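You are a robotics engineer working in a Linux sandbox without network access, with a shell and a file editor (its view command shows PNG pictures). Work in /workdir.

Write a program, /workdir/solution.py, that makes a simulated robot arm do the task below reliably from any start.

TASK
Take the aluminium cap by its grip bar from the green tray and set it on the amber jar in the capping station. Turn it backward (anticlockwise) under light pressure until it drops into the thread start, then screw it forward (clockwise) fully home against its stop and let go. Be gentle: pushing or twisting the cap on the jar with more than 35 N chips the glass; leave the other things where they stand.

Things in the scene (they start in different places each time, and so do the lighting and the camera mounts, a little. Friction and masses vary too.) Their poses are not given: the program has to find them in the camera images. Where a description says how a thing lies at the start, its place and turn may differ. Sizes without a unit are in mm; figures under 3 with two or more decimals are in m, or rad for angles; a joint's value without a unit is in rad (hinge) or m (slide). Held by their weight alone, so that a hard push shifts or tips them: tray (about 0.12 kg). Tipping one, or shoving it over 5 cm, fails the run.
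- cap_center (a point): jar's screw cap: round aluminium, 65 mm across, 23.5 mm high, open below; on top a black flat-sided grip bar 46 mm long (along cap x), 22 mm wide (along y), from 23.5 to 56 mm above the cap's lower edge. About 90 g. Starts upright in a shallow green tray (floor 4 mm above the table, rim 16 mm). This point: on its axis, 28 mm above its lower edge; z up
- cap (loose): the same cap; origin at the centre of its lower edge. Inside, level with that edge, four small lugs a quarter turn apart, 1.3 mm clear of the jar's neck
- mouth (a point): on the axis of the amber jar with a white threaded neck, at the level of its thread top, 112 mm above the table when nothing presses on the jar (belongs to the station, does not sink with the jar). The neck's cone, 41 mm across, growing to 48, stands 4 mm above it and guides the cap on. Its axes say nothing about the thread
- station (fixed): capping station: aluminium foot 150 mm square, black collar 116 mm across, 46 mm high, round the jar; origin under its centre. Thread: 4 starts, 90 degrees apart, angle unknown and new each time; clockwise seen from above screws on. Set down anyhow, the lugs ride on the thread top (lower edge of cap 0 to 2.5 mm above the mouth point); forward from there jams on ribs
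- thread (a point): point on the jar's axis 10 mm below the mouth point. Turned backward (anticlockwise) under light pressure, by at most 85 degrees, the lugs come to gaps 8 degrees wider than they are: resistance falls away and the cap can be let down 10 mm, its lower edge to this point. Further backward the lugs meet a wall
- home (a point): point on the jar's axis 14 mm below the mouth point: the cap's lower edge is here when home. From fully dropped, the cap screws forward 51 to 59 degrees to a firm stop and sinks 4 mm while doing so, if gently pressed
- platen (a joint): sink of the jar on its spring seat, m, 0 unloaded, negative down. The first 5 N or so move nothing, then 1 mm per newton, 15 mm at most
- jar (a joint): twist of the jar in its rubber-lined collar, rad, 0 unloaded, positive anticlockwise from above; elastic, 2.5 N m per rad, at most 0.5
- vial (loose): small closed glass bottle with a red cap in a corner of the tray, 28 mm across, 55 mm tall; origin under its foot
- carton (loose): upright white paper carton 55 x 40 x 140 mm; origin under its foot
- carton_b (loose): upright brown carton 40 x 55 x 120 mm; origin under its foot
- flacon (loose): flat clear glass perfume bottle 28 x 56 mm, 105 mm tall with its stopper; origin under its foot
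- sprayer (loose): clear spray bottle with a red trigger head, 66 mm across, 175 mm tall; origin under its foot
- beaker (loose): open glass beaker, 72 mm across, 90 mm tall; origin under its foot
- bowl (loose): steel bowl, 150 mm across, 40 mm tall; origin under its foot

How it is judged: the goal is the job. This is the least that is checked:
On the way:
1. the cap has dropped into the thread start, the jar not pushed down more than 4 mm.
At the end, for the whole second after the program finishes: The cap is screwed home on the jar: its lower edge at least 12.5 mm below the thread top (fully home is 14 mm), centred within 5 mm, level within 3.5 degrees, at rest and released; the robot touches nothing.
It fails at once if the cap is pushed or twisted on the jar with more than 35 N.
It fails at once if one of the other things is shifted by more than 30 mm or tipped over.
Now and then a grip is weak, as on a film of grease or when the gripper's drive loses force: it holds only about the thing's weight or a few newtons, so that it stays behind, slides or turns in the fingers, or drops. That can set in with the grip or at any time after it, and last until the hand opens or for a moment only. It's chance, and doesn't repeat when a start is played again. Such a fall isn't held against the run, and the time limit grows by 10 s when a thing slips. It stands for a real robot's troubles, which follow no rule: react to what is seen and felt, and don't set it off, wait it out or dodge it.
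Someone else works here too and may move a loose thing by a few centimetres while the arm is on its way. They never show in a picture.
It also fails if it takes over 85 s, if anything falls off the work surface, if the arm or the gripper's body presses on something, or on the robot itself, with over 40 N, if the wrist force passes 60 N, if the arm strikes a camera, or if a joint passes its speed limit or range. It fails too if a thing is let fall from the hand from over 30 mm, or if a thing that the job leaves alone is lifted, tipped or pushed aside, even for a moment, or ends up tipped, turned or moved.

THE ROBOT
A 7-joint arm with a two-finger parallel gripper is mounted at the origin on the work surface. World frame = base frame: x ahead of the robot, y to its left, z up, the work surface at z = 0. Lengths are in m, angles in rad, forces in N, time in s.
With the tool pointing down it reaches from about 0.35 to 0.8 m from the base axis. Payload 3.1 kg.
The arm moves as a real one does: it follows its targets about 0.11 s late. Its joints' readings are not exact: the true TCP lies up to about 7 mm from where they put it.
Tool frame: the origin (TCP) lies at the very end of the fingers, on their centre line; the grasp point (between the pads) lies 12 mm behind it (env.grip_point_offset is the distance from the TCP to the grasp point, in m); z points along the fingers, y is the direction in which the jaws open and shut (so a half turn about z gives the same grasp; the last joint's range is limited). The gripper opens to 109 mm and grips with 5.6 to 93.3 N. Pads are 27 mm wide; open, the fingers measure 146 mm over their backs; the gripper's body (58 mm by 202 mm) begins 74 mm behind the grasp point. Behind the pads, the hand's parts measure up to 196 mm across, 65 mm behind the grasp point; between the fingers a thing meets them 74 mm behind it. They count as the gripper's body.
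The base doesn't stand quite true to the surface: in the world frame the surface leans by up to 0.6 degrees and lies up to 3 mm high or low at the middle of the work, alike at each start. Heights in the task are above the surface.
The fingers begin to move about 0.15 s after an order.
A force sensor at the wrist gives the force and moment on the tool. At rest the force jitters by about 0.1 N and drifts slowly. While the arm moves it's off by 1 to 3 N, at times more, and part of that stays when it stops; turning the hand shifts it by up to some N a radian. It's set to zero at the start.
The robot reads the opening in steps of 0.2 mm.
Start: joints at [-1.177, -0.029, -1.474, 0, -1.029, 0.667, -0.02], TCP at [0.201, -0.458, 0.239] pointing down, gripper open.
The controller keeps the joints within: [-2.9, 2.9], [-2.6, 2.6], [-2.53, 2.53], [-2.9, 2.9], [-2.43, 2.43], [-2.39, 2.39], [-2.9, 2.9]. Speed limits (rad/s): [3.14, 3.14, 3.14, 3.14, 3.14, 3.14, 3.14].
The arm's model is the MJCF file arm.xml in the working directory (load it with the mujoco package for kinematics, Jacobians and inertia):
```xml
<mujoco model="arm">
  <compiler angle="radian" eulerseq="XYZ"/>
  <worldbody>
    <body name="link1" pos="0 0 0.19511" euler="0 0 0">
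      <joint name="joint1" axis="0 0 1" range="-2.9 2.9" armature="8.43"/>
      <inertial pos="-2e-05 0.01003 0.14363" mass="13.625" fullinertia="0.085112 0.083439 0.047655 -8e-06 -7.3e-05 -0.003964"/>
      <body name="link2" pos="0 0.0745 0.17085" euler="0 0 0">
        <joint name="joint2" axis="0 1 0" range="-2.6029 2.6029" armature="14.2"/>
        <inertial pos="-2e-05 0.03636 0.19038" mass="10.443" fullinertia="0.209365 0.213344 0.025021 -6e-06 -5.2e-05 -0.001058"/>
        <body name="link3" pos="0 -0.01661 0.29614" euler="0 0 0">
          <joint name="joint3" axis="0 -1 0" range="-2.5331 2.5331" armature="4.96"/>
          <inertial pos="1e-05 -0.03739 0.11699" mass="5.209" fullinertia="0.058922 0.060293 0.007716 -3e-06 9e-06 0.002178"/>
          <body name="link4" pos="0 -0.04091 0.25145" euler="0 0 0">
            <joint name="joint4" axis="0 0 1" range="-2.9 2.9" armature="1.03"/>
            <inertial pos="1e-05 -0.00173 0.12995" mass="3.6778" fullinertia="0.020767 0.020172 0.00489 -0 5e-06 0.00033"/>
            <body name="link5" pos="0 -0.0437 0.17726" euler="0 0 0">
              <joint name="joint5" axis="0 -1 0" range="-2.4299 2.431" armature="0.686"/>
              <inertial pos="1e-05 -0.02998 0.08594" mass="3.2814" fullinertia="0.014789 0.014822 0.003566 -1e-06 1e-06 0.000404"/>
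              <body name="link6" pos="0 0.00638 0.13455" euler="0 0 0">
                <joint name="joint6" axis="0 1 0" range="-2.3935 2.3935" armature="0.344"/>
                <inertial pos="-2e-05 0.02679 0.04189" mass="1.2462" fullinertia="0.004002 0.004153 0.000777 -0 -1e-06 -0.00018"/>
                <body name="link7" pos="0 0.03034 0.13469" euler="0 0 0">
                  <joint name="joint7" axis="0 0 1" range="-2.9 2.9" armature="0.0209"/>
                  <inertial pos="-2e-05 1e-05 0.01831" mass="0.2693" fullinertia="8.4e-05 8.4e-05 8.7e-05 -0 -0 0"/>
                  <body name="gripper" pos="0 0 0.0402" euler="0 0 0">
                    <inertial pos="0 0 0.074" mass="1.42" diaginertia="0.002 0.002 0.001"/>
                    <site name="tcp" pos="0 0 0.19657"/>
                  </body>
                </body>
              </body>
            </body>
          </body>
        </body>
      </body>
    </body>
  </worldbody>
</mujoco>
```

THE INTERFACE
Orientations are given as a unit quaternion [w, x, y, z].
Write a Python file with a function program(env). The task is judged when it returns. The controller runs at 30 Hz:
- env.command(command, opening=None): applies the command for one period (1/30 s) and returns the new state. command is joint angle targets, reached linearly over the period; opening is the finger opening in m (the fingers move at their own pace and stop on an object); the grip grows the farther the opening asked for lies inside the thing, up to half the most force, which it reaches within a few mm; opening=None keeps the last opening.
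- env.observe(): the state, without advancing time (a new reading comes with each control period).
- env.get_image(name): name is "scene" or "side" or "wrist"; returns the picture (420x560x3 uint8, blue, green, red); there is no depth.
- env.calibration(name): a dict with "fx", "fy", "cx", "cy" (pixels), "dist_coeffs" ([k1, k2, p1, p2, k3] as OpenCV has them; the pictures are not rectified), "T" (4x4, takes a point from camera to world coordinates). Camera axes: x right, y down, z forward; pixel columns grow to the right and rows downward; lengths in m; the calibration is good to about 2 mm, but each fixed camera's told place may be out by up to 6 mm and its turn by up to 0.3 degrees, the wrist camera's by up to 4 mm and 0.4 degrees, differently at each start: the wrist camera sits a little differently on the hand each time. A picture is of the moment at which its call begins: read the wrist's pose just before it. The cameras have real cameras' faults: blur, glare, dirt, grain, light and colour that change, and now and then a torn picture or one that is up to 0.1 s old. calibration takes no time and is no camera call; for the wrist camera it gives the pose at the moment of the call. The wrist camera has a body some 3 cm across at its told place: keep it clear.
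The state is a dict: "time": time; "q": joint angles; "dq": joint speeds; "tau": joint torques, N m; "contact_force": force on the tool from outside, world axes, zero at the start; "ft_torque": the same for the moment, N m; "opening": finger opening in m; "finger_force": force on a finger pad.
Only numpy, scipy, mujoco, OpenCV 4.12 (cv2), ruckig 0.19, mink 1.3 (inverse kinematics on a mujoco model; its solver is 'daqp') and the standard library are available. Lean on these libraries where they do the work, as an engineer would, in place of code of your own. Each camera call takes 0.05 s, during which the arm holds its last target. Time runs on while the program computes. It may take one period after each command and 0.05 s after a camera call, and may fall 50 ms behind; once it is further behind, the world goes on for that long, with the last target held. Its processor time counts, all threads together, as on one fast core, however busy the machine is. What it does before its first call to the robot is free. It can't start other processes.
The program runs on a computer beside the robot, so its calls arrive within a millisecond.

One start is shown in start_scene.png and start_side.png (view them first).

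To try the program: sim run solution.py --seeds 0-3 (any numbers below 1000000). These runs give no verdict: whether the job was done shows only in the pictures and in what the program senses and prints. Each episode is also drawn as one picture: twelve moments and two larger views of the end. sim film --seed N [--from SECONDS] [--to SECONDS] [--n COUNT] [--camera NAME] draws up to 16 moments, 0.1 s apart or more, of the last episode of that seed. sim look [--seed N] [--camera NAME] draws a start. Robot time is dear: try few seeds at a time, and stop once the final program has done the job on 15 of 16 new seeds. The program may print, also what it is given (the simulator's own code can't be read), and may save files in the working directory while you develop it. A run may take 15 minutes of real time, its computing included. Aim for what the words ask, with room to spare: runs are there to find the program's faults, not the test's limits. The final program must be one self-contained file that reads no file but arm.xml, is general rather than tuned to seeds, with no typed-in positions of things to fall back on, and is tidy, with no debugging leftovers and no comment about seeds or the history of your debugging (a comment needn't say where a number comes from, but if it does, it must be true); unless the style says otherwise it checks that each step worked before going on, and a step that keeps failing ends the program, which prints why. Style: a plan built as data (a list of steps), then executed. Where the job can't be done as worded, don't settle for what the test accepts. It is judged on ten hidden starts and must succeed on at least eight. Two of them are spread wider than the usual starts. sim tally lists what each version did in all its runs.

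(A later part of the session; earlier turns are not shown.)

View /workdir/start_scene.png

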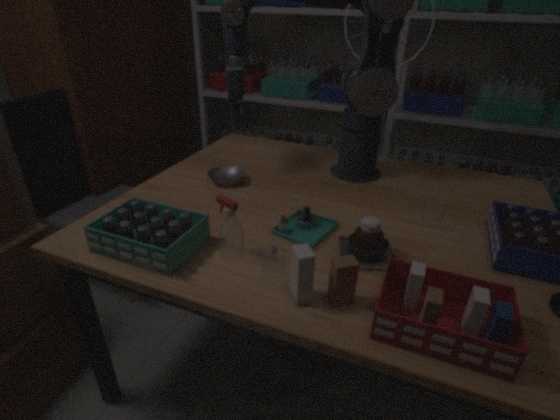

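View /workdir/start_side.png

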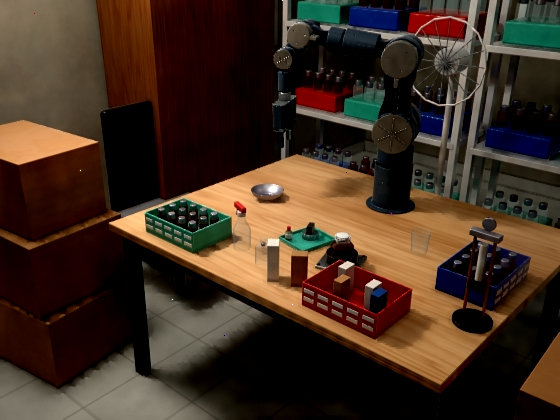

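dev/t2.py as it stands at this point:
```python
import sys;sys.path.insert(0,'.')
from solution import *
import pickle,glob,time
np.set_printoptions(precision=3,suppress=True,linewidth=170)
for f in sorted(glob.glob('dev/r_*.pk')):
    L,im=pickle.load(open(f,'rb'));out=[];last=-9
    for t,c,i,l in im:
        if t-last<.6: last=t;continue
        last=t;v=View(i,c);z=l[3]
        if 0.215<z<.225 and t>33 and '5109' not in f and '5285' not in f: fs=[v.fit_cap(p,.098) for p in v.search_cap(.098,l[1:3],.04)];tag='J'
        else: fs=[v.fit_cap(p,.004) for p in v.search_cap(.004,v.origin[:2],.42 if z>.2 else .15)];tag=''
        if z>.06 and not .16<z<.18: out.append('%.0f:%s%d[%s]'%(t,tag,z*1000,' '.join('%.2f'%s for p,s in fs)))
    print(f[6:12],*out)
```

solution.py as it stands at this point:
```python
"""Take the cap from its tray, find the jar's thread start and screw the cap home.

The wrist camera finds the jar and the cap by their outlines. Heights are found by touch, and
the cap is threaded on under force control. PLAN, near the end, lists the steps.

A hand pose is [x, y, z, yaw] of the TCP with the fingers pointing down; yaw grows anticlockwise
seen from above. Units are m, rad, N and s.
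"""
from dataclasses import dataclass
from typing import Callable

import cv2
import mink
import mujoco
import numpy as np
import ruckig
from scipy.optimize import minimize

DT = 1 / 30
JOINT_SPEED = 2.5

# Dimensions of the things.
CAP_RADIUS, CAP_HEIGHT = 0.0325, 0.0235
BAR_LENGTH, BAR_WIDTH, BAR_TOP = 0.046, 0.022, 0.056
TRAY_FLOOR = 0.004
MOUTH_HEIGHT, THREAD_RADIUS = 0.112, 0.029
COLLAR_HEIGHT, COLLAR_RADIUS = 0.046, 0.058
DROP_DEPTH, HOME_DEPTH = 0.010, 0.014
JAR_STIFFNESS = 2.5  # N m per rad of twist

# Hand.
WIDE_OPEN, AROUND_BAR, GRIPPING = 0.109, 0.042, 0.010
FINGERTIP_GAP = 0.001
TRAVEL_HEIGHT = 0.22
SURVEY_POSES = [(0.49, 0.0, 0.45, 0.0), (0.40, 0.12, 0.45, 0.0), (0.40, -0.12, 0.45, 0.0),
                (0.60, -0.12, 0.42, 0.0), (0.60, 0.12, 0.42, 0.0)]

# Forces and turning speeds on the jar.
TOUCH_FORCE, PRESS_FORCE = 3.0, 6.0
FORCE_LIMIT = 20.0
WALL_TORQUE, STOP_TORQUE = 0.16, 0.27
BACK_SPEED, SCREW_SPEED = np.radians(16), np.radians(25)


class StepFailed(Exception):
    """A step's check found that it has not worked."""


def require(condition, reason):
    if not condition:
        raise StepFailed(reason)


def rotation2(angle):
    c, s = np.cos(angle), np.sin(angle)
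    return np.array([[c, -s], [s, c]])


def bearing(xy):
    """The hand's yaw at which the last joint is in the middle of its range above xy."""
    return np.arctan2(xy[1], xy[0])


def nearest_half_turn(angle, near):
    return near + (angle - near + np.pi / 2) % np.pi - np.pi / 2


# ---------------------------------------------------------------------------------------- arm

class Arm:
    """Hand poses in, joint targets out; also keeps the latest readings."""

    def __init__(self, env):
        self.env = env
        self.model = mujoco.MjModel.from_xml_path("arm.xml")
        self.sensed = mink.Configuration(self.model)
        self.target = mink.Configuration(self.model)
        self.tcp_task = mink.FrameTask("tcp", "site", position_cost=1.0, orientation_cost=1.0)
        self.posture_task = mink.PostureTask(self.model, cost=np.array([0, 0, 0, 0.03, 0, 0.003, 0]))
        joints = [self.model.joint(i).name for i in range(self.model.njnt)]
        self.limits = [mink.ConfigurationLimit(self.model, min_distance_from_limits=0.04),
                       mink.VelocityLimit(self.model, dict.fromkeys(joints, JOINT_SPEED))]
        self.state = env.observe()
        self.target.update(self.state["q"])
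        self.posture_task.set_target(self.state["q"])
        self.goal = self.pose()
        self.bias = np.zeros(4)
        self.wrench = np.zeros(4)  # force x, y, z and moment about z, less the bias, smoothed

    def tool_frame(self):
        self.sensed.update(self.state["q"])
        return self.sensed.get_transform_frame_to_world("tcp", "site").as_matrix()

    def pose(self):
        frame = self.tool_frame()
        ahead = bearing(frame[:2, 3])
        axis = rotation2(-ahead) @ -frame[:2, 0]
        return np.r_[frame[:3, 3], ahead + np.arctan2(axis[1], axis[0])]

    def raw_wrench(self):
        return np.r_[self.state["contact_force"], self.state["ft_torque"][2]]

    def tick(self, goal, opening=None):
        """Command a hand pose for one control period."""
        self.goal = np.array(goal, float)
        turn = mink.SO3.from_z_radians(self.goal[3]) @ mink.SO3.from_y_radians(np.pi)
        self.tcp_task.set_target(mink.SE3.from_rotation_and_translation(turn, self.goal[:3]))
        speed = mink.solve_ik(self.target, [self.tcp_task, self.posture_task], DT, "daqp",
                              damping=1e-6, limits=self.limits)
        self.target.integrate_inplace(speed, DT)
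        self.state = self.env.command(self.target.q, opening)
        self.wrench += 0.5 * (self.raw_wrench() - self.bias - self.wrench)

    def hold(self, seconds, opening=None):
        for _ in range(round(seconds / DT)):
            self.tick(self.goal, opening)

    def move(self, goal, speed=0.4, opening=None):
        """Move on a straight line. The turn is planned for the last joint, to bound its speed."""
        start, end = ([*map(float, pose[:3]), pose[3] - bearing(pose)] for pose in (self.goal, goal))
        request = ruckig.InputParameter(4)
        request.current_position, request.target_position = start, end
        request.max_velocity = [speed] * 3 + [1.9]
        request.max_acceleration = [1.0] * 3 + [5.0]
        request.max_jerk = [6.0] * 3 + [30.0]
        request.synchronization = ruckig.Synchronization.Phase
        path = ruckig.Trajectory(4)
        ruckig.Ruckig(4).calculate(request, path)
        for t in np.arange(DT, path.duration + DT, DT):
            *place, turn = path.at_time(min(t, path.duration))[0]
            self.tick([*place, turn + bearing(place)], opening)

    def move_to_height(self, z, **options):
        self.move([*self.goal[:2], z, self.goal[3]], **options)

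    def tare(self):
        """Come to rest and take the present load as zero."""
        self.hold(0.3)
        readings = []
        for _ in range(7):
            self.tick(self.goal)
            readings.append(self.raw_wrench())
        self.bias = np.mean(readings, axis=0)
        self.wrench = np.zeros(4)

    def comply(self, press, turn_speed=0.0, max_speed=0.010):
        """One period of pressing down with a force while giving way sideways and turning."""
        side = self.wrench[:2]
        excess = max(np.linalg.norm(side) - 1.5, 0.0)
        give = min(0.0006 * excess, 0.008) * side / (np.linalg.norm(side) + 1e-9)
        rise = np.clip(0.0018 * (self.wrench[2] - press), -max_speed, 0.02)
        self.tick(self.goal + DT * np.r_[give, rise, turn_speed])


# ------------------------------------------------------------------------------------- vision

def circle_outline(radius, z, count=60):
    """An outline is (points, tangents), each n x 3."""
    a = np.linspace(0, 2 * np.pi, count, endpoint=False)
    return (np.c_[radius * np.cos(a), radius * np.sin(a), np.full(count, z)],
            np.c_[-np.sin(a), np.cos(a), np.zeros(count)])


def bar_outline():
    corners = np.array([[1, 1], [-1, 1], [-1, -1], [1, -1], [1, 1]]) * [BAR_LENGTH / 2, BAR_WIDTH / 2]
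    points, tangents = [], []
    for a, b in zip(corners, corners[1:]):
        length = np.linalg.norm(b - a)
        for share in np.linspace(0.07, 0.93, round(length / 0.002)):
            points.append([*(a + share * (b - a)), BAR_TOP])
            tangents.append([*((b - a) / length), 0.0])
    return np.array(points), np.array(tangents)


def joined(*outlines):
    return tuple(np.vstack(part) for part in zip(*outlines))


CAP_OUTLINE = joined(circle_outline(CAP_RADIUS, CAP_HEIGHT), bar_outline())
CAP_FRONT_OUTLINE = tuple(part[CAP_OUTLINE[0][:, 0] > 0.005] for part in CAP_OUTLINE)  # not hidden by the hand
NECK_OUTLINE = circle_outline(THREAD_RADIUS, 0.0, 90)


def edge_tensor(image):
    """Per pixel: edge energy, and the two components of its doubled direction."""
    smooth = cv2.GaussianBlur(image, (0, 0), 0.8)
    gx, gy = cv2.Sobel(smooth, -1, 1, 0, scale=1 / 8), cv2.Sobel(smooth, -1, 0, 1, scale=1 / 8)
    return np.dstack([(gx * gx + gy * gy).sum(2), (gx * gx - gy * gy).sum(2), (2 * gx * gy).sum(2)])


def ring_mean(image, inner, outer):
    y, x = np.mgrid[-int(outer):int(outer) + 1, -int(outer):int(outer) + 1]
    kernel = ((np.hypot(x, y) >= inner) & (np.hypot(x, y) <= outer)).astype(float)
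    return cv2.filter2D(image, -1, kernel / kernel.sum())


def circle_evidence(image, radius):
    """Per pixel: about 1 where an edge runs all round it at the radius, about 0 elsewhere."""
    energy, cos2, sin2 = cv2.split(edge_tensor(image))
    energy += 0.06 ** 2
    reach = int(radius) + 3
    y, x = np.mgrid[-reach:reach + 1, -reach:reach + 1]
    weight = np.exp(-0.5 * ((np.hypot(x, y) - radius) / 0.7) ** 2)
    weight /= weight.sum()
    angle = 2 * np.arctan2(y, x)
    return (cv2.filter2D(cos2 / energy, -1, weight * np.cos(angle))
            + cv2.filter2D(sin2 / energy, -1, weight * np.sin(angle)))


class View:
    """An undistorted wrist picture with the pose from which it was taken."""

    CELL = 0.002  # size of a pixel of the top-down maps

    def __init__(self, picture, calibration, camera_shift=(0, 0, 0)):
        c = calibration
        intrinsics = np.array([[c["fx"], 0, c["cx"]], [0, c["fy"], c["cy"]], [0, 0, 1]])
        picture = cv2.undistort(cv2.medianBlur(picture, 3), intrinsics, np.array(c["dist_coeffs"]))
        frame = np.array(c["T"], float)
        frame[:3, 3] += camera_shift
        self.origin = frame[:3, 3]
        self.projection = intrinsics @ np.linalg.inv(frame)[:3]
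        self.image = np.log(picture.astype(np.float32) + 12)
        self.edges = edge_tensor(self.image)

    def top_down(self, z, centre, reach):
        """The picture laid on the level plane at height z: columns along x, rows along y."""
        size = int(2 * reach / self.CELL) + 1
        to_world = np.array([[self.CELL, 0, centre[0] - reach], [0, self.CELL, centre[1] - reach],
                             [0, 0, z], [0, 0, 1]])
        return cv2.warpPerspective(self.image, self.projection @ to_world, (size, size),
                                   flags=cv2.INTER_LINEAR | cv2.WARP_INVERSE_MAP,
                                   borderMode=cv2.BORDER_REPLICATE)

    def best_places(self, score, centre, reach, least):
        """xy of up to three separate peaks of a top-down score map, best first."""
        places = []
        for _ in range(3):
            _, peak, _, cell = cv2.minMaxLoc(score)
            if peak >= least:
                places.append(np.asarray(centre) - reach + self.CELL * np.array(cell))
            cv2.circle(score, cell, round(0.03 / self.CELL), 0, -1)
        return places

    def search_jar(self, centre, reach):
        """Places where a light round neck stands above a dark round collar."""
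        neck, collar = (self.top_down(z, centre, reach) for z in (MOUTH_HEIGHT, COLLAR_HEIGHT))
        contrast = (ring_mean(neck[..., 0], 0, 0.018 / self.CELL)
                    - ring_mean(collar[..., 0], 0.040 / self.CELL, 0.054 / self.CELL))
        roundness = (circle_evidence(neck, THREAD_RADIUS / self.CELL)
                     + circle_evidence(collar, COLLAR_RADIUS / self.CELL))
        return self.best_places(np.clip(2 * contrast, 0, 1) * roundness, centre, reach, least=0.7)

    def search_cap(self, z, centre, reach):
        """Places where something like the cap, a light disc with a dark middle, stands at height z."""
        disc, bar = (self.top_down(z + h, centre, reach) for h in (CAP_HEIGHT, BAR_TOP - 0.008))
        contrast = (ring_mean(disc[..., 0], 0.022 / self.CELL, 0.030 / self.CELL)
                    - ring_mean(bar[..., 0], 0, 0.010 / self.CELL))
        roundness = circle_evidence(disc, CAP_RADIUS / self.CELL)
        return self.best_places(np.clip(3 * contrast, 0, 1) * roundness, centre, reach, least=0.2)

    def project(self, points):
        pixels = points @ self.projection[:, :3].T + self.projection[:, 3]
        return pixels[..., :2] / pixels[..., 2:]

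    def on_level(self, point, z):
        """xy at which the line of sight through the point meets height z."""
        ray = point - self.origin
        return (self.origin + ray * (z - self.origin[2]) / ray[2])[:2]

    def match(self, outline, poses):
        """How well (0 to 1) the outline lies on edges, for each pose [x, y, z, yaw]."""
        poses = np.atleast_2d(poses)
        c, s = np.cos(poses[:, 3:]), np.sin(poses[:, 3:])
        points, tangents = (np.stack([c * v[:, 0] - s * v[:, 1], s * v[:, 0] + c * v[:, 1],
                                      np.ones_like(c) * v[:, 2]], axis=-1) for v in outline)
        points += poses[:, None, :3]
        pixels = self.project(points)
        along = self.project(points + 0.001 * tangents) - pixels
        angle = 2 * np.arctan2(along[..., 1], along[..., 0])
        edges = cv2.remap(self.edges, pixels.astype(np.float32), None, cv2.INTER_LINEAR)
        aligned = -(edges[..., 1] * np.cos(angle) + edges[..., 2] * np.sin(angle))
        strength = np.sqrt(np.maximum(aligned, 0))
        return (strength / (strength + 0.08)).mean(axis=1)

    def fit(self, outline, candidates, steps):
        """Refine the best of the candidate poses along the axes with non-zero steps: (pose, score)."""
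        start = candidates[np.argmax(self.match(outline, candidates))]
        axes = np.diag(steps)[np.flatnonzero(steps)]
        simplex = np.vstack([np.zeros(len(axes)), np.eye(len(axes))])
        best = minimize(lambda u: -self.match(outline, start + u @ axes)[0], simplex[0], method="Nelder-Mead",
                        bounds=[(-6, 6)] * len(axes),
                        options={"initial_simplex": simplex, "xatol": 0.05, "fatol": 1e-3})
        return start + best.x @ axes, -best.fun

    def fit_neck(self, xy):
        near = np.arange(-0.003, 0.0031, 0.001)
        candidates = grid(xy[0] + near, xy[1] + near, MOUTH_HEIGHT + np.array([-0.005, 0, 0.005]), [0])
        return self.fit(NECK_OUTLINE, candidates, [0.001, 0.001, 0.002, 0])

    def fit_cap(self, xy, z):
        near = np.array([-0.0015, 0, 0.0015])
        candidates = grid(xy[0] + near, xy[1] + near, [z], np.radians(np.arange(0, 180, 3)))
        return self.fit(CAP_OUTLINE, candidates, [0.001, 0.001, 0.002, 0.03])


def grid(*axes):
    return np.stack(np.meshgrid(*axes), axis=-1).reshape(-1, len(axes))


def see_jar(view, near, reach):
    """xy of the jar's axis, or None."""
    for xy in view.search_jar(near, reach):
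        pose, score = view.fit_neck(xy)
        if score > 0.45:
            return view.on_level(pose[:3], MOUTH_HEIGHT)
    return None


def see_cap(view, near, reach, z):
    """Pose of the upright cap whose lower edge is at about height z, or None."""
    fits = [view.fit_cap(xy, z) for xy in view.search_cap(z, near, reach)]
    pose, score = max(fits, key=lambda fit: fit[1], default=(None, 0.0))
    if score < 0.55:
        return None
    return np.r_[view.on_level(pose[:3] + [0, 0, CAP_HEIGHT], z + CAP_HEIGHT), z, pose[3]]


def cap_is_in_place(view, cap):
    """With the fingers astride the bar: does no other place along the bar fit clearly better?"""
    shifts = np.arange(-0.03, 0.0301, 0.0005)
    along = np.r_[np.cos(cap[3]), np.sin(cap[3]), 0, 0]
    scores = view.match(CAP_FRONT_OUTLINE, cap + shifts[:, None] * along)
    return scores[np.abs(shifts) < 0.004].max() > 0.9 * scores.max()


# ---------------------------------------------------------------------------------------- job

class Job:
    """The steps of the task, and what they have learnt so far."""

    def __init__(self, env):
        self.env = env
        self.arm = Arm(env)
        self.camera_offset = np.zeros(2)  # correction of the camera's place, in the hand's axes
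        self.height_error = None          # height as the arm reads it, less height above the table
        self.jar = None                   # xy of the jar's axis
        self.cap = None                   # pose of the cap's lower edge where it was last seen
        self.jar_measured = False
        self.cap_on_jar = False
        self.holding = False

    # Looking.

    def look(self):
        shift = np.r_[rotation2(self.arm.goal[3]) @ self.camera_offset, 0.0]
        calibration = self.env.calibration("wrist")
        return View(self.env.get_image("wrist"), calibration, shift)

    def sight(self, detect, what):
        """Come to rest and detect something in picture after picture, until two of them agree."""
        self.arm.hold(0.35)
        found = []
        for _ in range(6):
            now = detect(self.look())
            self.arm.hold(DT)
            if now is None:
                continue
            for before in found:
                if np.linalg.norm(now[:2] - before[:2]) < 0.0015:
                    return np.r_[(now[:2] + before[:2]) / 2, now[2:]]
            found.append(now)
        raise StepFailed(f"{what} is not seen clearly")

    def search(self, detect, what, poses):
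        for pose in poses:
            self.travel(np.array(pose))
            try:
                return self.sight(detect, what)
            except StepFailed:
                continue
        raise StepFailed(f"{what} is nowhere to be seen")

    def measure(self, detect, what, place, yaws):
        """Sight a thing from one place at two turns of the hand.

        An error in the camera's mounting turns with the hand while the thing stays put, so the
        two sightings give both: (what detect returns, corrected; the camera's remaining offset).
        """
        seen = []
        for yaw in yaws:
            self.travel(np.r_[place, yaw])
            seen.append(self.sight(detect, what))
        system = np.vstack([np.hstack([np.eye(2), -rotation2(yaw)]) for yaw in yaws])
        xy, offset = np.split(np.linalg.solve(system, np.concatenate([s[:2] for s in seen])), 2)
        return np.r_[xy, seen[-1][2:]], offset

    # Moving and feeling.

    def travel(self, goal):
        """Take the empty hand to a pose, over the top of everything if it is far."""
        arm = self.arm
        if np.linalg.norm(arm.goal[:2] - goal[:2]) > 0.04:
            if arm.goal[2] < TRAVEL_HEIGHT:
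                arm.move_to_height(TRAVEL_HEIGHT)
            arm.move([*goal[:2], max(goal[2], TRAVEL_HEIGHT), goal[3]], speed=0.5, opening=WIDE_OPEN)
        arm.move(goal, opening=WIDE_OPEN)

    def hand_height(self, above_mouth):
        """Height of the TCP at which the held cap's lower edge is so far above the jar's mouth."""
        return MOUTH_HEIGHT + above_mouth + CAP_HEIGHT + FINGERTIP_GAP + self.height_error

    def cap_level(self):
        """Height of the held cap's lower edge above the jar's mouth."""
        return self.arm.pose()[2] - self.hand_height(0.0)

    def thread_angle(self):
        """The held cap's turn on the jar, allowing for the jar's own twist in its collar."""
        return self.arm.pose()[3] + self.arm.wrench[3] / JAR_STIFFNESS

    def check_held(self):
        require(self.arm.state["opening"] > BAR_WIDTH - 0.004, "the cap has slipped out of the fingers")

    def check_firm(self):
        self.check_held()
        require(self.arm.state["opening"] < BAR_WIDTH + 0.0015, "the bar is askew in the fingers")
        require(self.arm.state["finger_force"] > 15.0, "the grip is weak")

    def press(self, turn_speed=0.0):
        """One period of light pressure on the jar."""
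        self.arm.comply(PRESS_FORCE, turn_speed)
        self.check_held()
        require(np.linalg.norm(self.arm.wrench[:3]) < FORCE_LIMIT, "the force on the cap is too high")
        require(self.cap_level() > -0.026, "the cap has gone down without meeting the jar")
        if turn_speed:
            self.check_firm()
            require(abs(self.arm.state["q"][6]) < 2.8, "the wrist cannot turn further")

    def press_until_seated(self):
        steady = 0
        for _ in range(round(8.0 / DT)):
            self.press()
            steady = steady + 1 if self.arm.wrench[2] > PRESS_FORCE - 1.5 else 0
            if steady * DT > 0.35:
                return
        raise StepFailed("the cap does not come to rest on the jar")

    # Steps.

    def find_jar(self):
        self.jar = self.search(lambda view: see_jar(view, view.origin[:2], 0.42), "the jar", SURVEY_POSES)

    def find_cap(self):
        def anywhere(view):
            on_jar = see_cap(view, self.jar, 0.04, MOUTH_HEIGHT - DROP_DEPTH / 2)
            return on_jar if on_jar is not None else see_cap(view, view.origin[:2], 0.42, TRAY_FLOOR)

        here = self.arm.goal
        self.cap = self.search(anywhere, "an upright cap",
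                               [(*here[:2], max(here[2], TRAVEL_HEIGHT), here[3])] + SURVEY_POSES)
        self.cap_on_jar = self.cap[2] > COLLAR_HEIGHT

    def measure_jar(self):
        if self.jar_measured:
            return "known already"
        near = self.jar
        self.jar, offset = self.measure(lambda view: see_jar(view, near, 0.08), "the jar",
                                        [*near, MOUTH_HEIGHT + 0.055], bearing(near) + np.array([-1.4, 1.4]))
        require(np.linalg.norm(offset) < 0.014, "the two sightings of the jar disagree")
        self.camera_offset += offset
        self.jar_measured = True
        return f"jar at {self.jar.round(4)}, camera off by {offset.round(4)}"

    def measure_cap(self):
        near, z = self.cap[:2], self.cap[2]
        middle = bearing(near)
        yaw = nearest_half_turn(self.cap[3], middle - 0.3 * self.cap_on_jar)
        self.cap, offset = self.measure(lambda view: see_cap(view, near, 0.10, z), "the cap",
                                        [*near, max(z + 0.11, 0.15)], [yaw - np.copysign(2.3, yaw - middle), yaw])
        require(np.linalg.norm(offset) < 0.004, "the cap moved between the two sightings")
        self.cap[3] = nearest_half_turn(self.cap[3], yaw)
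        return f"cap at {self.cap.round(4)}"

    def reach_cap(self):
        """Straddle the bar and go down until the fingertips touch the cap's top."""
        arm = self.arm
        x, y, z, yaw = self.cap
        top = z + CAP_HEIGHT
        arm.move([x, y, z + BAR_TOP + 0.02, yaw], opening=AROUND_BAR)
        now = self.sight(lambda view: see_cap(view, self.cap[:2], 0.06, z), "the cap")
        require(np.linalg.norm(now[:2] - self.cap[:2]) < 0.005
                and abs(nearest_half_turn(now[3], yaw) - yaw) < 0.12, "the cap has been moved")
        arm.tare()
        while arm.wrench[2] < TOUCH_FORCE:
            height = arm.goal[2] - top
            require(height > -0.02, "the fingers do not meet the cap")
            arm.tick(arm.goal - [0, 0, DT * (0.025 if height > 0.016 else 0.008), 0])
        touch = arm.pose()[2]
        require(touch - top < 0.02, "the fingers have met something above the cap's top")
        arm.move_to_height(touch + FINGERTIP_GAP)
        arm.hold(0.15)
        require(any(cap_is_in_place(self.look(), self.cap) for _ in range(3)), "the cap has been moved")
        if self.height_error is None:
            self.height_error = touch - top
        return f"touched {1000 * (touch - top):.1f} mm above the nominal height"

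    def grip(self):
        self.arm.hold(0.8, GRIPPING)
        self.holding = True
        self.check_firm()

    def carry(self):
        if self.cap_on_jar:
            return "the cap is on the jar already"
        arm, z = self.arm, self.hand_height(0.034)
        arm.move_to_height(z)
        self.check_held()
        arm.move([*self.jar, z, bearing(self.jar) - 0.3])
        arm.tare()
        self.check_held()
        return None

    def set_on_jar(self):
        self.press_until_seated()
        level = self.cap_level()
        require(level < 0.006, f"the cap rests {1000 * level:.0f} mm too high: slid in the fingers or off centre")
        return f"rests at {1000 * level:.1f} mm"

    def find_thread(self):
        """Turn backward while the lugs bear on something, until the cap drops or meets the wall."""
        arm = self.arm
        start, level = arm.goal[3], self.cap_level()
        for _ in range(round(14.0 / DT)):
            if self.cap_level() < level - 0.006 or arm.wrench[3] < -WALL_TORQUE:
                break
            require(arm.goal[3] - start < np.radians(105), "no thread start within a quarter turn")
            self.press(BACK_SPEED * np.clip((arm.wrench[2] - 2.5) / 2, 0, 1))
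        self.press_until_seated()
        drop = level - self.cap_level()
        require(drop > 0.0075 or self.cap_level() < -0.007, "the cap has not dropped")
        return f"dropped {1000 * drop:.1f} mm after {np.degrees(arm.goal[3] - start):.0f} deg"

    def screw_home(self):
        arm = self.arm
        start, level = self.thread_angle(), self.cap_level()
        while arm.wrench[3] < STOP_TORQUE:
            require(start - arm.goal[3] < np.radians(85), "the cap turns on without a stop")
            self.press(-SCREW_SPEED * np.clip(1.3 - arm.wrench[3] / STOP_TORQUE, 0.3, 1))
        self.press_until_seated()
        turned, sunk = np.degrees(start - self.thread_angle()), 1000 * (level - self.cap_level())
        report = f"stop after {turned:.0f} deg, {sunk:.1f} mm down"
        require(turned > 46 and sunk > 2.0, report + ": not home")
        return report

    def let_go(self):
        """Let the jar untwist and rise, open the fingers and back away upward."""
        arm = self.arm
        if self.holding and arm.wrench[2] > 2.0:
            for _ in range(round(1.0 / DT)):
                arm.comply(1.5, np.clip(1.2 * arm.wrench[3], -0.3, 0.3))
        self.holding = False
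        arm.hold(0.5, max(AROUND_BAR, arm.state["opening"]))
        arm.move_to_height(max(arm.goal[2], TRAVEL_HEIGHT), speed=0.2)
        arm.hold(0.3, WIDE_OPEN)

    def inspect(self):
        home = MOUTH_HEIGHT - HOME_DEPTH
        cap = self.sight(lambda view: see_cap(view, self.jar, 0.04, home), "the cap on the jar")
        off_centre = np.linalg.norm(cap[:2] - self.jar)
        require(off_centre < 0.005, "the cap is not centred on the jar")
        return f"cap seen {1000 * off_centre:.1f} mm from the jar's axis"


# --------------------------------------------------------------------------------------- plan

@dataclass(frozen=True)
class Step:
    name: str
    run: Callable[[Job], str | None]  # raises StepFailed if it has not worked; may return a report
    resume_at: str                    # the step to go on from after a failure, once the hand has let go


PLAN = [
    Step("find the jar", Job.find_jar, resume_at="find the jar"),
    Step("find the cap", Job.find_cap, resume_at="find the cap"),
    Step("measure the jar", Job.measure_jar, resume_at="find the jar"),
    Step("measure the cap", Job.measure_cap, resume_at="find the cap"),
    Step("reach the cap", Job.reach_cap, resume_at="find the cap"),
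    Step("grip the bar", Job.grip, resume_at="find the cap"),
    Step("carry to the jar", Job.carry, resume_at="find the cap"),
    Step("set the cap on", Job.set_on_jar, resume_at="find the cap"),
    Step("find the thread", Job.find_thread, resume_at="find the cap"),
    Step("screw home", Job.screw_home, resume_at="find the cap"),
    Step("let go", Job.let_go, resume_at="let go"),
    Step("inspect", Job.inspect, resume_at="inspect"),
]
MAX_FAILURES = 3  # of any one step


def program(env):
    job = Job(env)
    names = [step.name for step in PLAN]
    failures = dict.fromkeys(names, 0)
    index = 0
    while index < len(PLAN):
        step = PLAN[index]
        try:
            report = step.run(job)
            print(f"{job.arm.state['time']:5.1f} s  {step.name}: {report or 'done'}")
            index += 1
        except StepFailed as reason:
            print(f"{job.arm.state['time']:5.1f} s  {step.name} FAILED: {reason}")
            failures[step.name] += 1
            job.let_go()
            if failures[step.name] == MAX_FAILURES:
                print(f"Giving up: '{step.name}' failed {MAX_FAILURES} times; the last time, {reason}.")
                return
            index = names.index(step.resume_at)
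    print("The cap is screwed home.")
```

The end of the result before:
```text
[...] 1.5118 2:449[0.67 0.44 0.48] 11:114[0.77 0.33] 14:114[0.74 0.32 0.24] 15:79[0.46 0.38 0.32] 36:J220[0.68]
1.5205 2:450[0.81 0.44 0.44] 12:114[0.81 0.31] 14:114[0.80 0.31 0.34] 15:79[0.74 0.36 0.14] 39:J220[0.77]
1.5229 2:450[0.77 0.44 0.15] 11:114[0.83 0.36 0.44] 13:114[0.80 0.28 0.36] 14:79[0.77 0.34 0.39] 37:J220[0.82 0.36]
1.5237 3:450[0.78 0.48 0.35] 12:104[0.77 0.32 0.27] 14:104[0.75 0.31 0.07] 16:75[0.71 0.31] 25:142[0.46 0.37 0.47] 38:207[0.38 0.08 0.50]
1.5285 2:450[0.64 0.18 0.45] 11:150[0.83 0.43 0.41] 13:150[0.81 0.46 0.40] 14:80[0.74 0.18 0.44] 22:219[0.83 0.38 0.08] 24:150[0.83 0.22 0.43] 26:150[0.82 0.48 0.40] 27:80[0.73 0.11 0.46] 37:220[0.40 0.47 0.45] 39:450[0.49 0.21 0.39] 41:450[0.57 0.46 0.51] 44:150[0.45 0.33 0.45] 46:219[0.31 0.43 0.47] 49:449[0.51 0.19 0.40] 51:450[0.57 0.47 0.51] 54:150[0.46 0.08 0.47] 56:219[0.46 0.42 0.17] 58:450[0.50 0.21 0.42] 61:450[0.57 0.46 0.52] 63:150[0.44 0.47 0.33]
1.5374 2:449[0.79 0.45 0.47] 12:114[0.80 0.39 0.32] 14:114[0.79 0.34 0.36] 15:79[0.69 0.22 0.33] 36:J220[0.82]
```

```bash
cd /workdir; cat > dev/t3.py <<'E'
import sys;sys.path.insert(0,'.')
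from solution import *
import pickle,glob
r=[]
for k,t in (('1.5062',2.4),('1.5062',11),('1.5062',34),('1.5118',14.6),('1.5045',14.6),('1.5045',34),('1.5285',2.4),('1.5107',2.4)):
    L,im=pickle.load(open(glob.glob('dev/r_%s*'%k)[0],'rb'));t,c,i,l=min(im,key=lambda i:abs(i[0]-t));v=View(i,c)
    z=.098 if .2<l[3]<.23 else .004
    fs=[v.fit_cap(p,z) for p in v.search_cap(z,v.origin[:2],.42 if l[3]>.3 else .15)];print(k,t,[(p.round(3),round(s,2)) for p,s in fs])
    I=cv2.resize((np.exp(v.image)-12).clip(0,255).astype(np.uint8),None,fx=3,fy=3,interpolation=cv2.INTER_CUBIC)
    for p,s in fs:
        P=CAP_OUTLINE[0].copy();P[:,:2]=P[:,:2]@rotation2(p[3]).T
        for u in v.project(P+p[:3]): cv2.circle(I,tuple((u*3+1).astype(int)),1,(0,0,255),-1)
    u=(v.project(fs[0][0][:3]+[0,0,.02])*3).astype(int).clip(230,[1450,1030]);r.append(I[u[1]-230:u[1]+230,u[0]-230:u[0]+230])
cv2.imwrite('dev/m.png',np.vstack([np.hstack(r[:4]),np.hstack(r[4:])]))
E
python dev/t3.py | sed 's/np.float..//g;s/array//g'
```

View /workdir/dev/m.png

```text
1.5062 2.4833 [(([ 0.591, -0.217,  0.005,  2.596]), (0.58)), (([ 0.288, -0.255,  0.004,  2.361]), (0.52)), (([5.190e-01, 2.870e-01, 1.000e-03, 2.265e+00]), (0.49))]
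1.5062 11.0833 [(([ 0.687, -0.249,  0.005,  0.298]), (0.4)), (([ 0.628, -0.265,  0.004,  0.258]), (0.41)), (([ 0.591, -0.222,  0.011,  2.66 ]), (0.57))]
1.5062 34.0 [(([ 0.522, -0.027,  0.006,  2.777]), (0.51))]
1.5118 14.6167 [(([0.507, 0.239, 0.005, 1.751]), (0.46)), (([0.537, 0.241, 0.003, 1.962]), (0.38)), (([5.11e-01, 1.76e-01, 1.00e-03, 1.67e+00]), (0.32))]
1.5045 14.625 [(([ 0.468, -0.125,  0.008,  1.355]), (0.58)), (([ 0.434, -0.082,  0.002,  0.456]), (0.29)), (([ 0.452, -0.052,  0.005,  2.774]), (0.18))]
1.5045 34.3917 [(([0.516, 0.182, 0.101, 2.54 ]), (0.66)), (([0.443, 0.173, 0.098, 0.278]), (0.21))]
1.5285 2.4833 [(([0.538, 0.222, 0.006, 2.224]), (0.64)), (([0.728, 0.222, 0.011, 2.751]), (0.2)), (([0.579, 0.14 , 0.005, 1.382]), (0.46))]
1.5107 2.5 [(([0.581, 0.316, 0.003, 0.565]), (0.69)), (([6.180e-01, 2.390e-01, 2.000e-03, 2.012e+00]), (0.5)), (([0.738, 0.222, 0.006, 2.509]), (0.13))]
```

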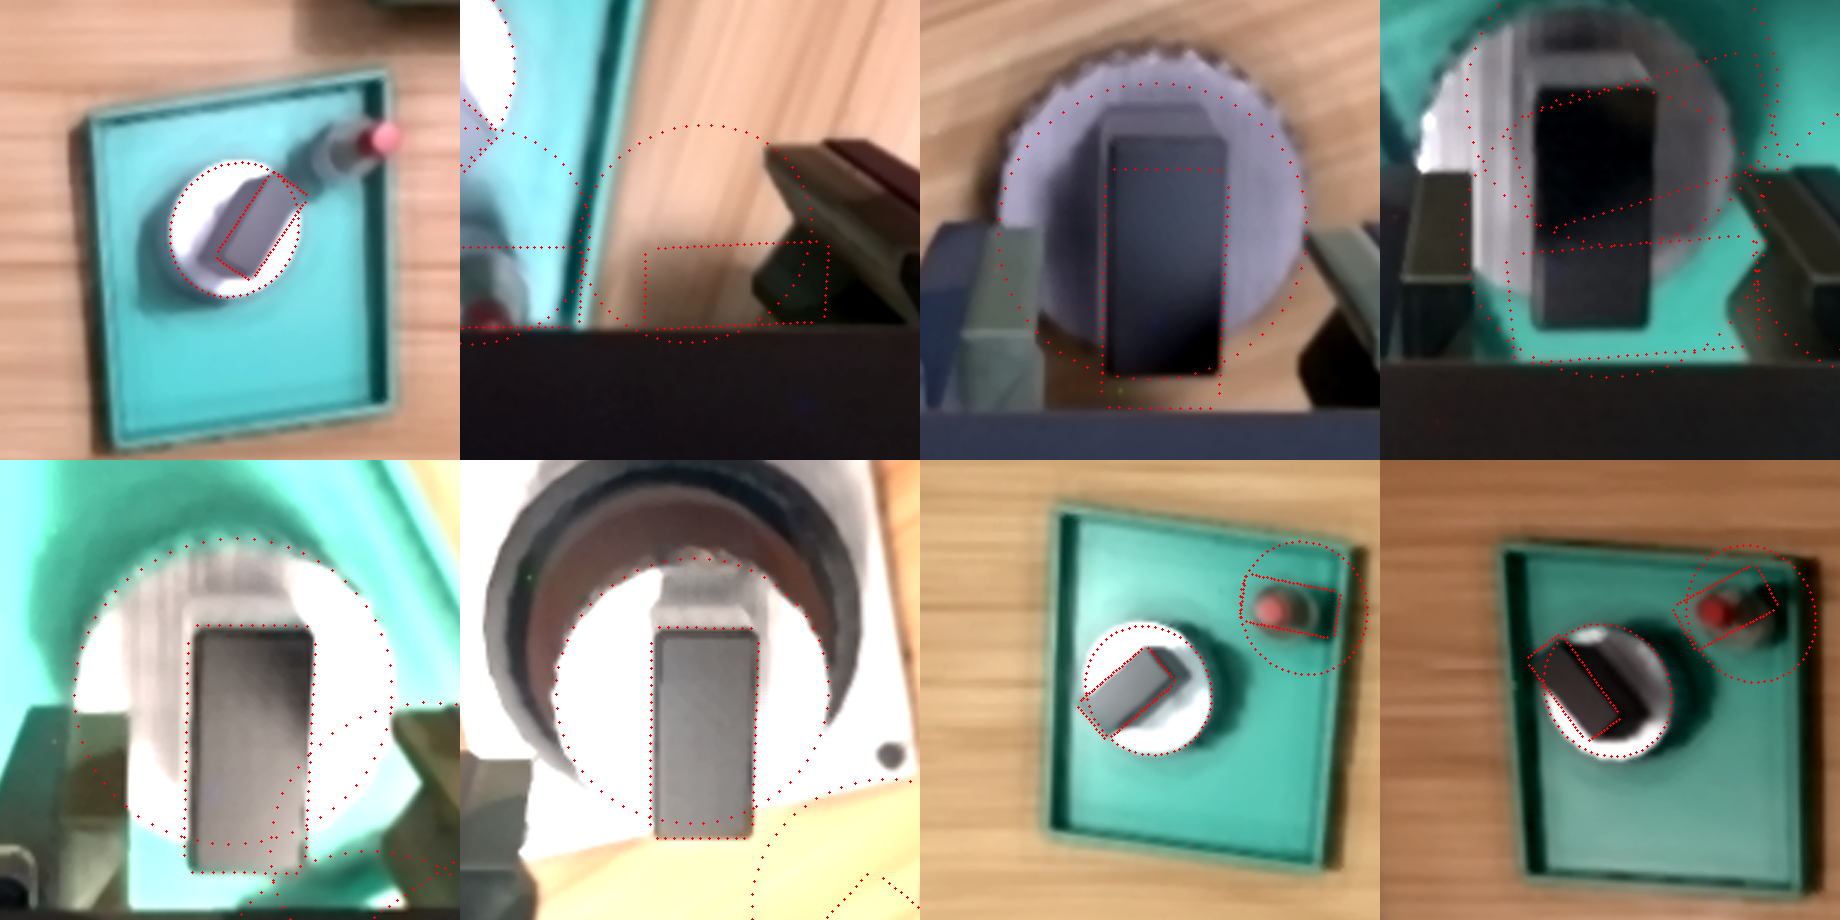

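```bash
cd /workdir; python - <<'E'
s=open('solution.py').read()
def rep(a,b):
    global s
    assert s.count(a)==1,(s.count(a),a); s=s.replace(a,b)
rep("np.clip(3 * contrast, 0, 1) * roundness, centre, reach, least=0.2","np.clip(0.6 + 3 * contrast, 0, 1) * roundness, centre, reach, least=0.2")
rep("energy += 0.06 ** 2","energy += 0.04 ** 2")
rep('''    def match(self, outline, poses):
        """How well (0 to 1) the outline lies on edges, for each pose [x, y, z, yaw]."""
''','''    def edges_along(self, outline, poses):
        """For each pose [x, y, z, yaw] and outline point: the edge energy, and its part along the outline."""
''')
rep('''        aligned = -(edges[..., 1] * np.cos(angle) + edges[..., 2] * np.sin(angle))
        strength = np.sqrt(np.maximum(aligned, 0))
        return (strength / (strength + 0.08)).mean(axis=1)
''','''        return edges[..., 0], -(edges[..., 1] * np.cos(angle) + edges[..., 2] * np.sin(angle))

    def match(self, outline, poses):
        """For each pose, how strong (0 to 1) the edges under the outline are; peaks sharply."""
        strength = np.sqrt(np.maximum(self.edges_along(outline, poses)[1], 0))
        return (strength / (strength + 0.08)).mean(axis=1)

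    def agreement(self, outline, pose):
        """How well the edges under the outline run its way: 1 if all do, about 0 on clutter."""
        energy, aligned = self.edges_along(outline, pose)
        return (aligned / (energy + 0.015 ** 2)).mean()
''')
rep("        return start + best.x @ axes, -best.fun","        pose = start + best.x @ axes\n        return pose, self.agreement(outline, pose)")
rep("with non-zero steps: (pose, score).","with non-zero steps: (pose, agreement).")
rep("near = np.array([-0.0015, 0, 0.0015])","near = np.arange(-0.003, 0.0031, 0.0015)")
rep("np.arange(0, 180, 3)","np.arange(0, 180, 4)")
open('solution.py','w').write(s)
E
python dev/t2.py; cat > dev/t4.py <<'E'
import sys;sys.path.insert(0,'.')
from solution import *
import pickle,glob
for f in sorted(glob.glob('dev/r_*.pk')):
    L,im=pickle.load(open(f,'rb'));out=[];last=-9
    for t,c,i,l in im:
        if t-last<.6 or t>8.5: last=t;continue
        last=t;v=View(i,c);out.append('[%s]'%' '.join('%.2f'%v.fit_neck(p)[1] for p in v.search_jar(v.origin[:2],.42 if l[3]>.3 else .15)))
    print(f[6:12],*out)
E
python dev/t4.py
```

```text
1.4984 2:450[0.94 0.22 0.37] 11:114[0.93 0.24 0.14] 13:114[0.89 0.28 0.19] 14:79[0.79 0.16 0.35] 35:J219[0.88 0.26 0.37]
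1.5045 3:450[0.90 0.47 0.38] 11:104[0.86 0.23 0.21] 13:104[0.85 0.27 0.26] 15:75[0.27 0.26 0.37] 25:140[0.26 0.34 0.39] 34:208[0.25 0.29 0.32]
1.5061 2:449[0.92 0.39 0.49] 12:114[0.91 0.26 0.38] 14:114[0.89 0.30 0.38] 15:79[0.82 0.38 0.14] 38:J220[0.87 0.26 0.31]
1.5062 2:450[0.73 0.49 0.43] 11:150[0.82 0.33 0.10] 14:150[0.86 0.40 0.32] 15:80[0.77 0.10 0.36] 25:220[0.14 0.42 0.07] 27:449[0.89 0.45 0.37] 30:150[0.89 0.37 0.38] 32:150[0.83 0.29 0.10] 34:80[0.59 0.30] 36:J219[0.46] 39:150[0.90 0.37 0.35] 41:150[0.84 0.36 0.45] 42:80[0.59 0.28] 67:J219[0.79 0.42]
1.5069 3:450[0.92 0.37 0.29] 11:104[0.88 0.28 0.18] 14:104[0.87 0.27 0.26] 15:75[0.77 0.27 0.13] 25:140[0.33 0.46 0.39] 37:208[0.39 0.46 0.51]
1.5075 2:449[0.91 0.36 0.34] 11:114[0.91 0.08 0.36] 13:114[0.92 0.37 0.23] 14:79[0.75 0.45 0.28] 35:J220[0.82 0.35]
1.5107 2:450[0.64 0.15 0.42] 12:114[0.92 0.24 0.27] 14:114[0.86 0.08 0.40] 15:79[0.35 0.10 0.09] 37:J220[0.86 0.38]
1.5109 2:449[0.88 0.31 0.41] 12:150[0.93 0.37 0.07] 14:150[0.91 0.27 0.41] 15:80[0.78 0.41 0.37] 24:220[0.52 0.43 0.09] 27:449[0.54 0.38 0.48] 30:150[0.46 0.35 0.31] 32:220[0.48 0.44 0.36] 35:449[0.56 0.52 0.38] 38:149[0.34 0.38 0.33] 40:219[0.39 0.39 0.53] 43:450[0.50 0.52 0.31] 46:217[0.44 0.34 0.28]
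1.5118 2:449[0.73 0.41 0.49] 11:114[0.90 0.37 0.26] 14:114[0.86 0.29 0.22] 15:79[0.78 0.30 0.21] 36:J220[0.83]
1.5205 2:450[0.92 0.46 0.39] 12:114[0.94 0.14 0.21] 14:114[0.91 0.37 0.30] 15:79[0.81 0.41 0.27] 39:J220[0.83]
1.5229 2:450[0.79 0.25 0.40] 11:114[0.91 0.42 0.36] 13:114[0.86 0.26 0.31] 14:79[0.83 0.29 0.28] 37:J220[0.87 0.19 0.31]
1.5237 3:450[0.92 0.01 0.23] 12:104[0.89 0.27 0.31] 14:104[0.88 0.23 0.09] 16:75[0.81 0.39 0.12] 25:142[0.50 0.37 0.45] 38:207[0.41 0.12 0.28]
1.5285 2:450[0.80 0.19 0.33] 11:150[0.92 0.43 0.33] 13:150[0.92 0.45 0.22] 14:80[0.81 0.41 0.37] 22:219[0.91 0.37 0.41] 24:150[0.91 0.15 0.44] 26:150[0.92 0.47 0.24] 27:80[0.81 0.40 0.41] 37:220[0.37 0.43 0.11] 39:450[0.38 0.34 0.23] 41:450[0.40 0.41 0.35] 44:150[0.45 0.22 0.11] 46:219[0.33 0.36 0.21] 49:449[0.38 0.23 0.31] 51:450[0.44 0.36 0.33] 54:150[0.47 0.42 0.09] 56:219[0.41 0.17 0.30] 58:450[0.36 0.36 0.23] 61:450[0.41 0.30 0.31] 63:150[0.43 0.42 0.24]
1.5374 2:449[0.90 0.39 0.35] 12:114[0.91 0.37 0.23] 14:114[0.89 0.35 0.26] 15:79[0.78 0.38 0.34] 36:J220[0.88]
1.4984 [0.87] [0.81] [0.89]
1.5045 [0.73] [0.69] [0.85]
1.5061 [0.91] [0.78] [0.79]
1.5062 [0.89] [0.91] [0.74 0.35]
1.5069 [0.85 0.39] [0.85] [0.82]
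1.5075 [0.93 0.30] [0.81] [0.86]
1.5107 [0.87] [0.86] [0.83]
1.5109 [0.88] [0.86] [0.84]
1.5118 [0.83] [0.79] [0.85]
1.5205 [0.92] [0.88] [0.81]
1.5229 [0.88] [0.85] [0.86]
1.5237 [0.86] [0.79] [0.86]
1.5285 [0.85] [0.81] [0.88]
1.5374 [0.88] [0.86] [0.83]
```

```bash
cd /workdir; python - <<'E'
s=open('solution.py').read()
def rep(a,b):
    global s
    assert s.count(a)==1,(s.count(a),a); s=s.replace(a,b)
rep("score < 0.55","score < CAP_AGREEMENT")
rep("score > 0.45","score > NECK_AGREEMENT")
rep("NECK_OUTLINE = circle","NECK_OUTLINE = circle") 
rep("THREAD_RADIUS, 0.0, 90)\n","THREAD_RADIUS, 0.0, 90)\nCAP_AGREEMENT, NECK_AGREEMENT = 0.6, 0.5  # least View.agreement that counts as a sighting\n")
rep('''            if peak >= least:
                places.append(np.asarray(centre) - reach + self.CELL * np.array(cell))
''','''            xy = np.asarray(centre) - reach + self.CELL * np.array(cell)
            if peak >= least and REACH[0] < np.linalg.norm(xy) < REACH[1]:
                places.append(xy)
''')
rep("JOINT_SPEED = 2.5\n","JOINT_SPEED = 2.5\nREACH = (0.28, 0.85)  # from the base axis\n")
rep('''        now = self.sight(lambda view: see_cap(view, self.cap[:2], 0.06, z), "the cap")
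        require(np.linalg.norm(now[:2] - self.cap[:2]) < 0.005
                and abs(nearest_half_turn(now[3], yaw) - yaw) < 0.12, "the cap has been moved")
        arm.tare()
''','''        arm.tare()
        require(any(cap_is_below(self.look(), self.cap) for _ in range(4)), "the cap has been moved")
''')
rep("def cap_is_in_place(view, cap):",'''def cap_is_below(view, cap):
    """With the fingers just above the bar: is the cap still at the given pose?"""
    pose, score = view.fit_cap(cap[:2], cap[2])
    xy = view.on_level(pose[:3] + [0, 0, CAP_HEIGHT], cap[2] + CAP_HEIGHT)
    turn = nearest_half_turn(pose[3], cap[3]) - cap[3]
    return score > 0.5 and np.linalg.norm(xy - cap[:2]) < 0.005 and abs(turn) < 0.12


def cap_is_between_fingers(view, cap):''')
rep("any(cap_is_in_place(","any(cap_is_between_fingers(")
open('solution.py','w').write(s)
w=open('dev/wrap.txt').read()
w=w.replace("_imgs.append((st['time'],c,i,","_imgs.append((st['time'],c,i,").replace("pickle.dump((np.array(_log),_imgs)","pickle.dump((np.array(_log),[(a,b,cv2.imencode('.jpg',c,[1,97])[1],d) for a,b,c,d in _imgs])")
open('dev/wrap.txt','w').write(w)
E
mkdir dev/old; mv dev/r_*.pk dev/old
cat > dev/inhand.txt <<'E'

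_ch=Job.check_held
def _c(s):
    if s.arm.goal[2]>.17 and not _imgs[-1][0]>s.arm.state['time']-.9 and abs(s.arm.goal[2]-s.hand_height(.034))<1e-5: s.env.get_image('wrist')
    _ch(s)
Job.check_held=_c
E
dev/go 16-27 dev/inhand.txt | grep -v -e ': done'  -e printed -e drawn -e 'measure the jar' -e 'touched'
```

```text
seed 16: ran (36.2 s, 0.33 s of it while the program computed)
  peaks (forces smoothed over 0.04 s; joint_speed as a share of its limit): {'wrist_N': 7.91, 'joint_speed': 0.6}
    key 1.5285_0.2543
     13.6 s  measure the cap: cap at [ 0.5392  0.2     0.004  -0.099 ]
     26.3 s  set the cap on: rests at -1.7 mm
     28.7 s  find the thread: dropped 9.9 mm after 15 deg
     31.8 s  screw home: stop after 58 deg, 4.2 mm down
     34.9 s  inspect: cap seen 0.6 mm from the jar's axis
    The cap is screwed home.
seed 17: ran (38.46 s, 0.46 s of it while the program computed)
  peaks (forces smoothed over 0.04 s; joint_speed as a share of its limit): {'wrist_N': 8.37, 'joint_speed': 0.6}
    key 1.5173_0.2425
     13.4 s  measure the cap: cap at [ 0.515  -0.0991  0.004  -0.387 ]
     25.6 s  set the cap on: rests at -1.8 mm
     31.0 s  find the thread: dropped 10.0 mm after 62 deg
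     34.0 s  screw home: stop after 56 deg, 4.2 mm down
     37.2 s  inspect: cap seen 0.3 mm from the jar's axis
    The cap is screwed home.
seed 18: ran (57.9 s, 1.3 s of it while the program computed)
  peaks (forces smoothed over 0.04 s; joint_speed as a share of its limit): {'wrist_N': 7.75, 'joint_speed': 0.77}
    key 1.5166_0.2611
     32.8 s  measure the cap: cap at [ 0.5069  0.1472  0.004  -0.1091]
     45.0 s  set the cap on: rests at -2.1 mm
     50.2 s  find the thread: dropped 9.8 mm after 56 deg
     53.5 s  screw home: stop after 60 deg, 4.2 mm down
     56.6 s  inspect: cap seen 0.7 mm from the jar's axis
    The cap is screwed home.
seed 19: ran (36.32 s, 0.25 s of it while the program computed)
  peaks (forces smoothed over 0.04 s; joint_speed as a share of its limit): {'wrist_N': 8.16, 'joint_speed': 0.6}
    key 1.5330_0.2516
     13.4 s  measure the cap: cap at [ 0.5592  0.1472  0.004  -0.6522]
     26.1 s  set the cap on: rests at -1.4 mm
     28.9 s  find the thread: dropped 10.1 mm after 21 deg
     31.9 s  screw home: stop after 55 deg, 4.2 mm down
     35.0 s  inspect: cap seen 0.6 mm from the jar's axis
    The cap is screwed home.
seed 20: ran (36.28 s, 0.39 s of it while the program computed)
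  peaks (forces smoothed over 0.04 s; joint_speed as a share of its limit): {'wrist_N': 8.6, 'joint_speed': 0.6}
    key 1.5166_0.2425
     13.4 s  measure the cap: cap at [ 0.4559  0.035   0.004  -0.5044]
     25.5 s  set the cap on: rests at -1.8 mm
     28.9 s  find the thread: dropped 10.0 mm after 30 deg
     31.8 s  screw home: stop after 55 deg, 4.1 mm down
     35.0 s  inspect: cap seen 0.7 mm from the jar's axis
    The cap is screwed home.
seed 21: ran (37.35 s, 0.35 s of it while the program computed)
  peaks (forces smoothed over 0.04 s; joint_speed as a share of its limit): {'wrist_N': 7.9, 'joint_speed': 0.6}
    key 1.5056_0.2380
     13.2 s  measure the cap: cap at [ 0.6646 -0.0184  0.004  -0.1742]
     25.4 s  set the cap on: rests at -1.3 mm
     29.9 s  find the thread: dropped 10.2 mm after 48 deg
     32.9 s  screw home: stop after 57 deg, 4.2 mm down
     36.0 s  inspect: cap seen 0.7 mm from the jar's axis
    The cap is screwed home.
seed 22: ran (37.88 s, 0.31 s of it while the program computed)
  peaks (forces smoothed over 0.04 s; joint_speed as a share of its limit): {'wrist_N': 8.58, 'joint_speed': 0.6}
    key 1.5167_0.2738
     13.4 s  measure the cap: cap at [ 0.5497  0.1426  0.004  -0.7958]
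     25.9 s  set the cap on: rests at -1.9 mm
     30.5 s  find the thread: dropped 9.9 mm after 50 deg
     33.4 s  screw home: stop after 55 deg, 4.0 mm down
     36.6 s  inspect: cap seen 0.3 mm from the jar's axis
    The cap is screwed home.
seed 23: ran (37.85 s, 0.18 s of it while the program computed)
  peaks (forces smoothed over 0.04 s; joint_speed as a share of its limit): {'wrist_N': 10.08, 'joint_speed': 0.6}
    key 1.5107_0.2618
     14.1 s  measure the cap: cap at [ 0.5034 -0.1595  0.004   0.3546]
     26.8 s  set the cap on: rests at -1.4 mm
     30.4 s  find the thread: dropped 9.9 mm after 35 deg
     33.4 s  screw home: stop after 56 deg, 4.2 mm down
     36.5 s  inspect: cap seen 0.5 mm from the jar's axis
    The cap is screwed home.
seed 24: ran (40.23 s, 0.33 s of it while the program computed)
  peaks (forces smoothed over 0.04 s; joint_speed as a share of its limit): {'wrist_N': 9.84, 'joint_speed': 0.61}
    key 1.5180_0.2538
     14.2 s  measure the cap: cap at [0.4507 0.0781 0.004  0.9149]
     26.2 s  set the cap on: rests at 0.4 mm
     32.8 s  find the thread: dropped 12.7 mm after 77 deg
     35.8 s  screw home: stop after 56 deg, 4.3 mm down
     38.9 s  inspect: cap seen 0.5 mm from the jar's axis
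    The cap is screwed home.
seed 25: ran (40.34 s, 0.24 s of it while the program computed)
  peaks (forces smoothed over 0.04 s; joint_speed as a share of its limit): {'wrist_N': 7.96, 'joint_speed': 0.61}
    key 1.5118_0.2694
     14.4 s  measure the cap: cap at [ 0.541  -0.0877  0.004   0.0152]
     26.5 s  set the cap on: rests at 0.9 mm
     32.9 s  find the thread: dropped 12.3 mm after 74 deg
     35.9 s  screw home: stop after 55 deg, 4.3 mm down
     39.0 s  inspect: cap seen 0.8 mm from the jar's axis
    The cap is screwed home.
seed 26: ran (38.53 s, 0.2 s of it while the program computed)
  peaks (forces smoothed over 0.04 s; joint_speed as a share of its limit): {'wrist_N': 8.91, 'joint_speed': 0.61}
    key 1.5148_0.2432
     13.4 s  measure the cap: cap at [ 0.5863 -0.137   0.004  -1.0541]
     26.1 s  set the cap on: rests at -1.2 mm
     31.1 s  find the thread: dropped 9.9 mm after 55 deg
     34.1 s  screw home: stop after 56 deg, 4.3 mm down
     37.2 s  inspect: cap seen 0.4 mm from the jar's axis
    The cap is screwed home.
seed 27: ran (38.91 s, 0.34 s of it while the program computed)
  peaks (forces smoothed over 0.04 s; joint_speed as a share of its limit): {'wrist_N': 8.39, 'joint_speed': 0.6}
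    key 1.5231_0.2714
     13.5 s  measure the cap: cap at [0.5338 0.2382 0.004  0.331 ]
     26.0 s  set the cap on: rests at -2.1 mm
     31.5 s  find the thread: dropped 10.0 mm after 64 deg
     34.5 s  screw home: stop after 55 deg, 3.9 mm down
     37.6 s  inspect: cap seen 0.6 mm from the jar's axis
    The cap is screwed home.
12 run
```

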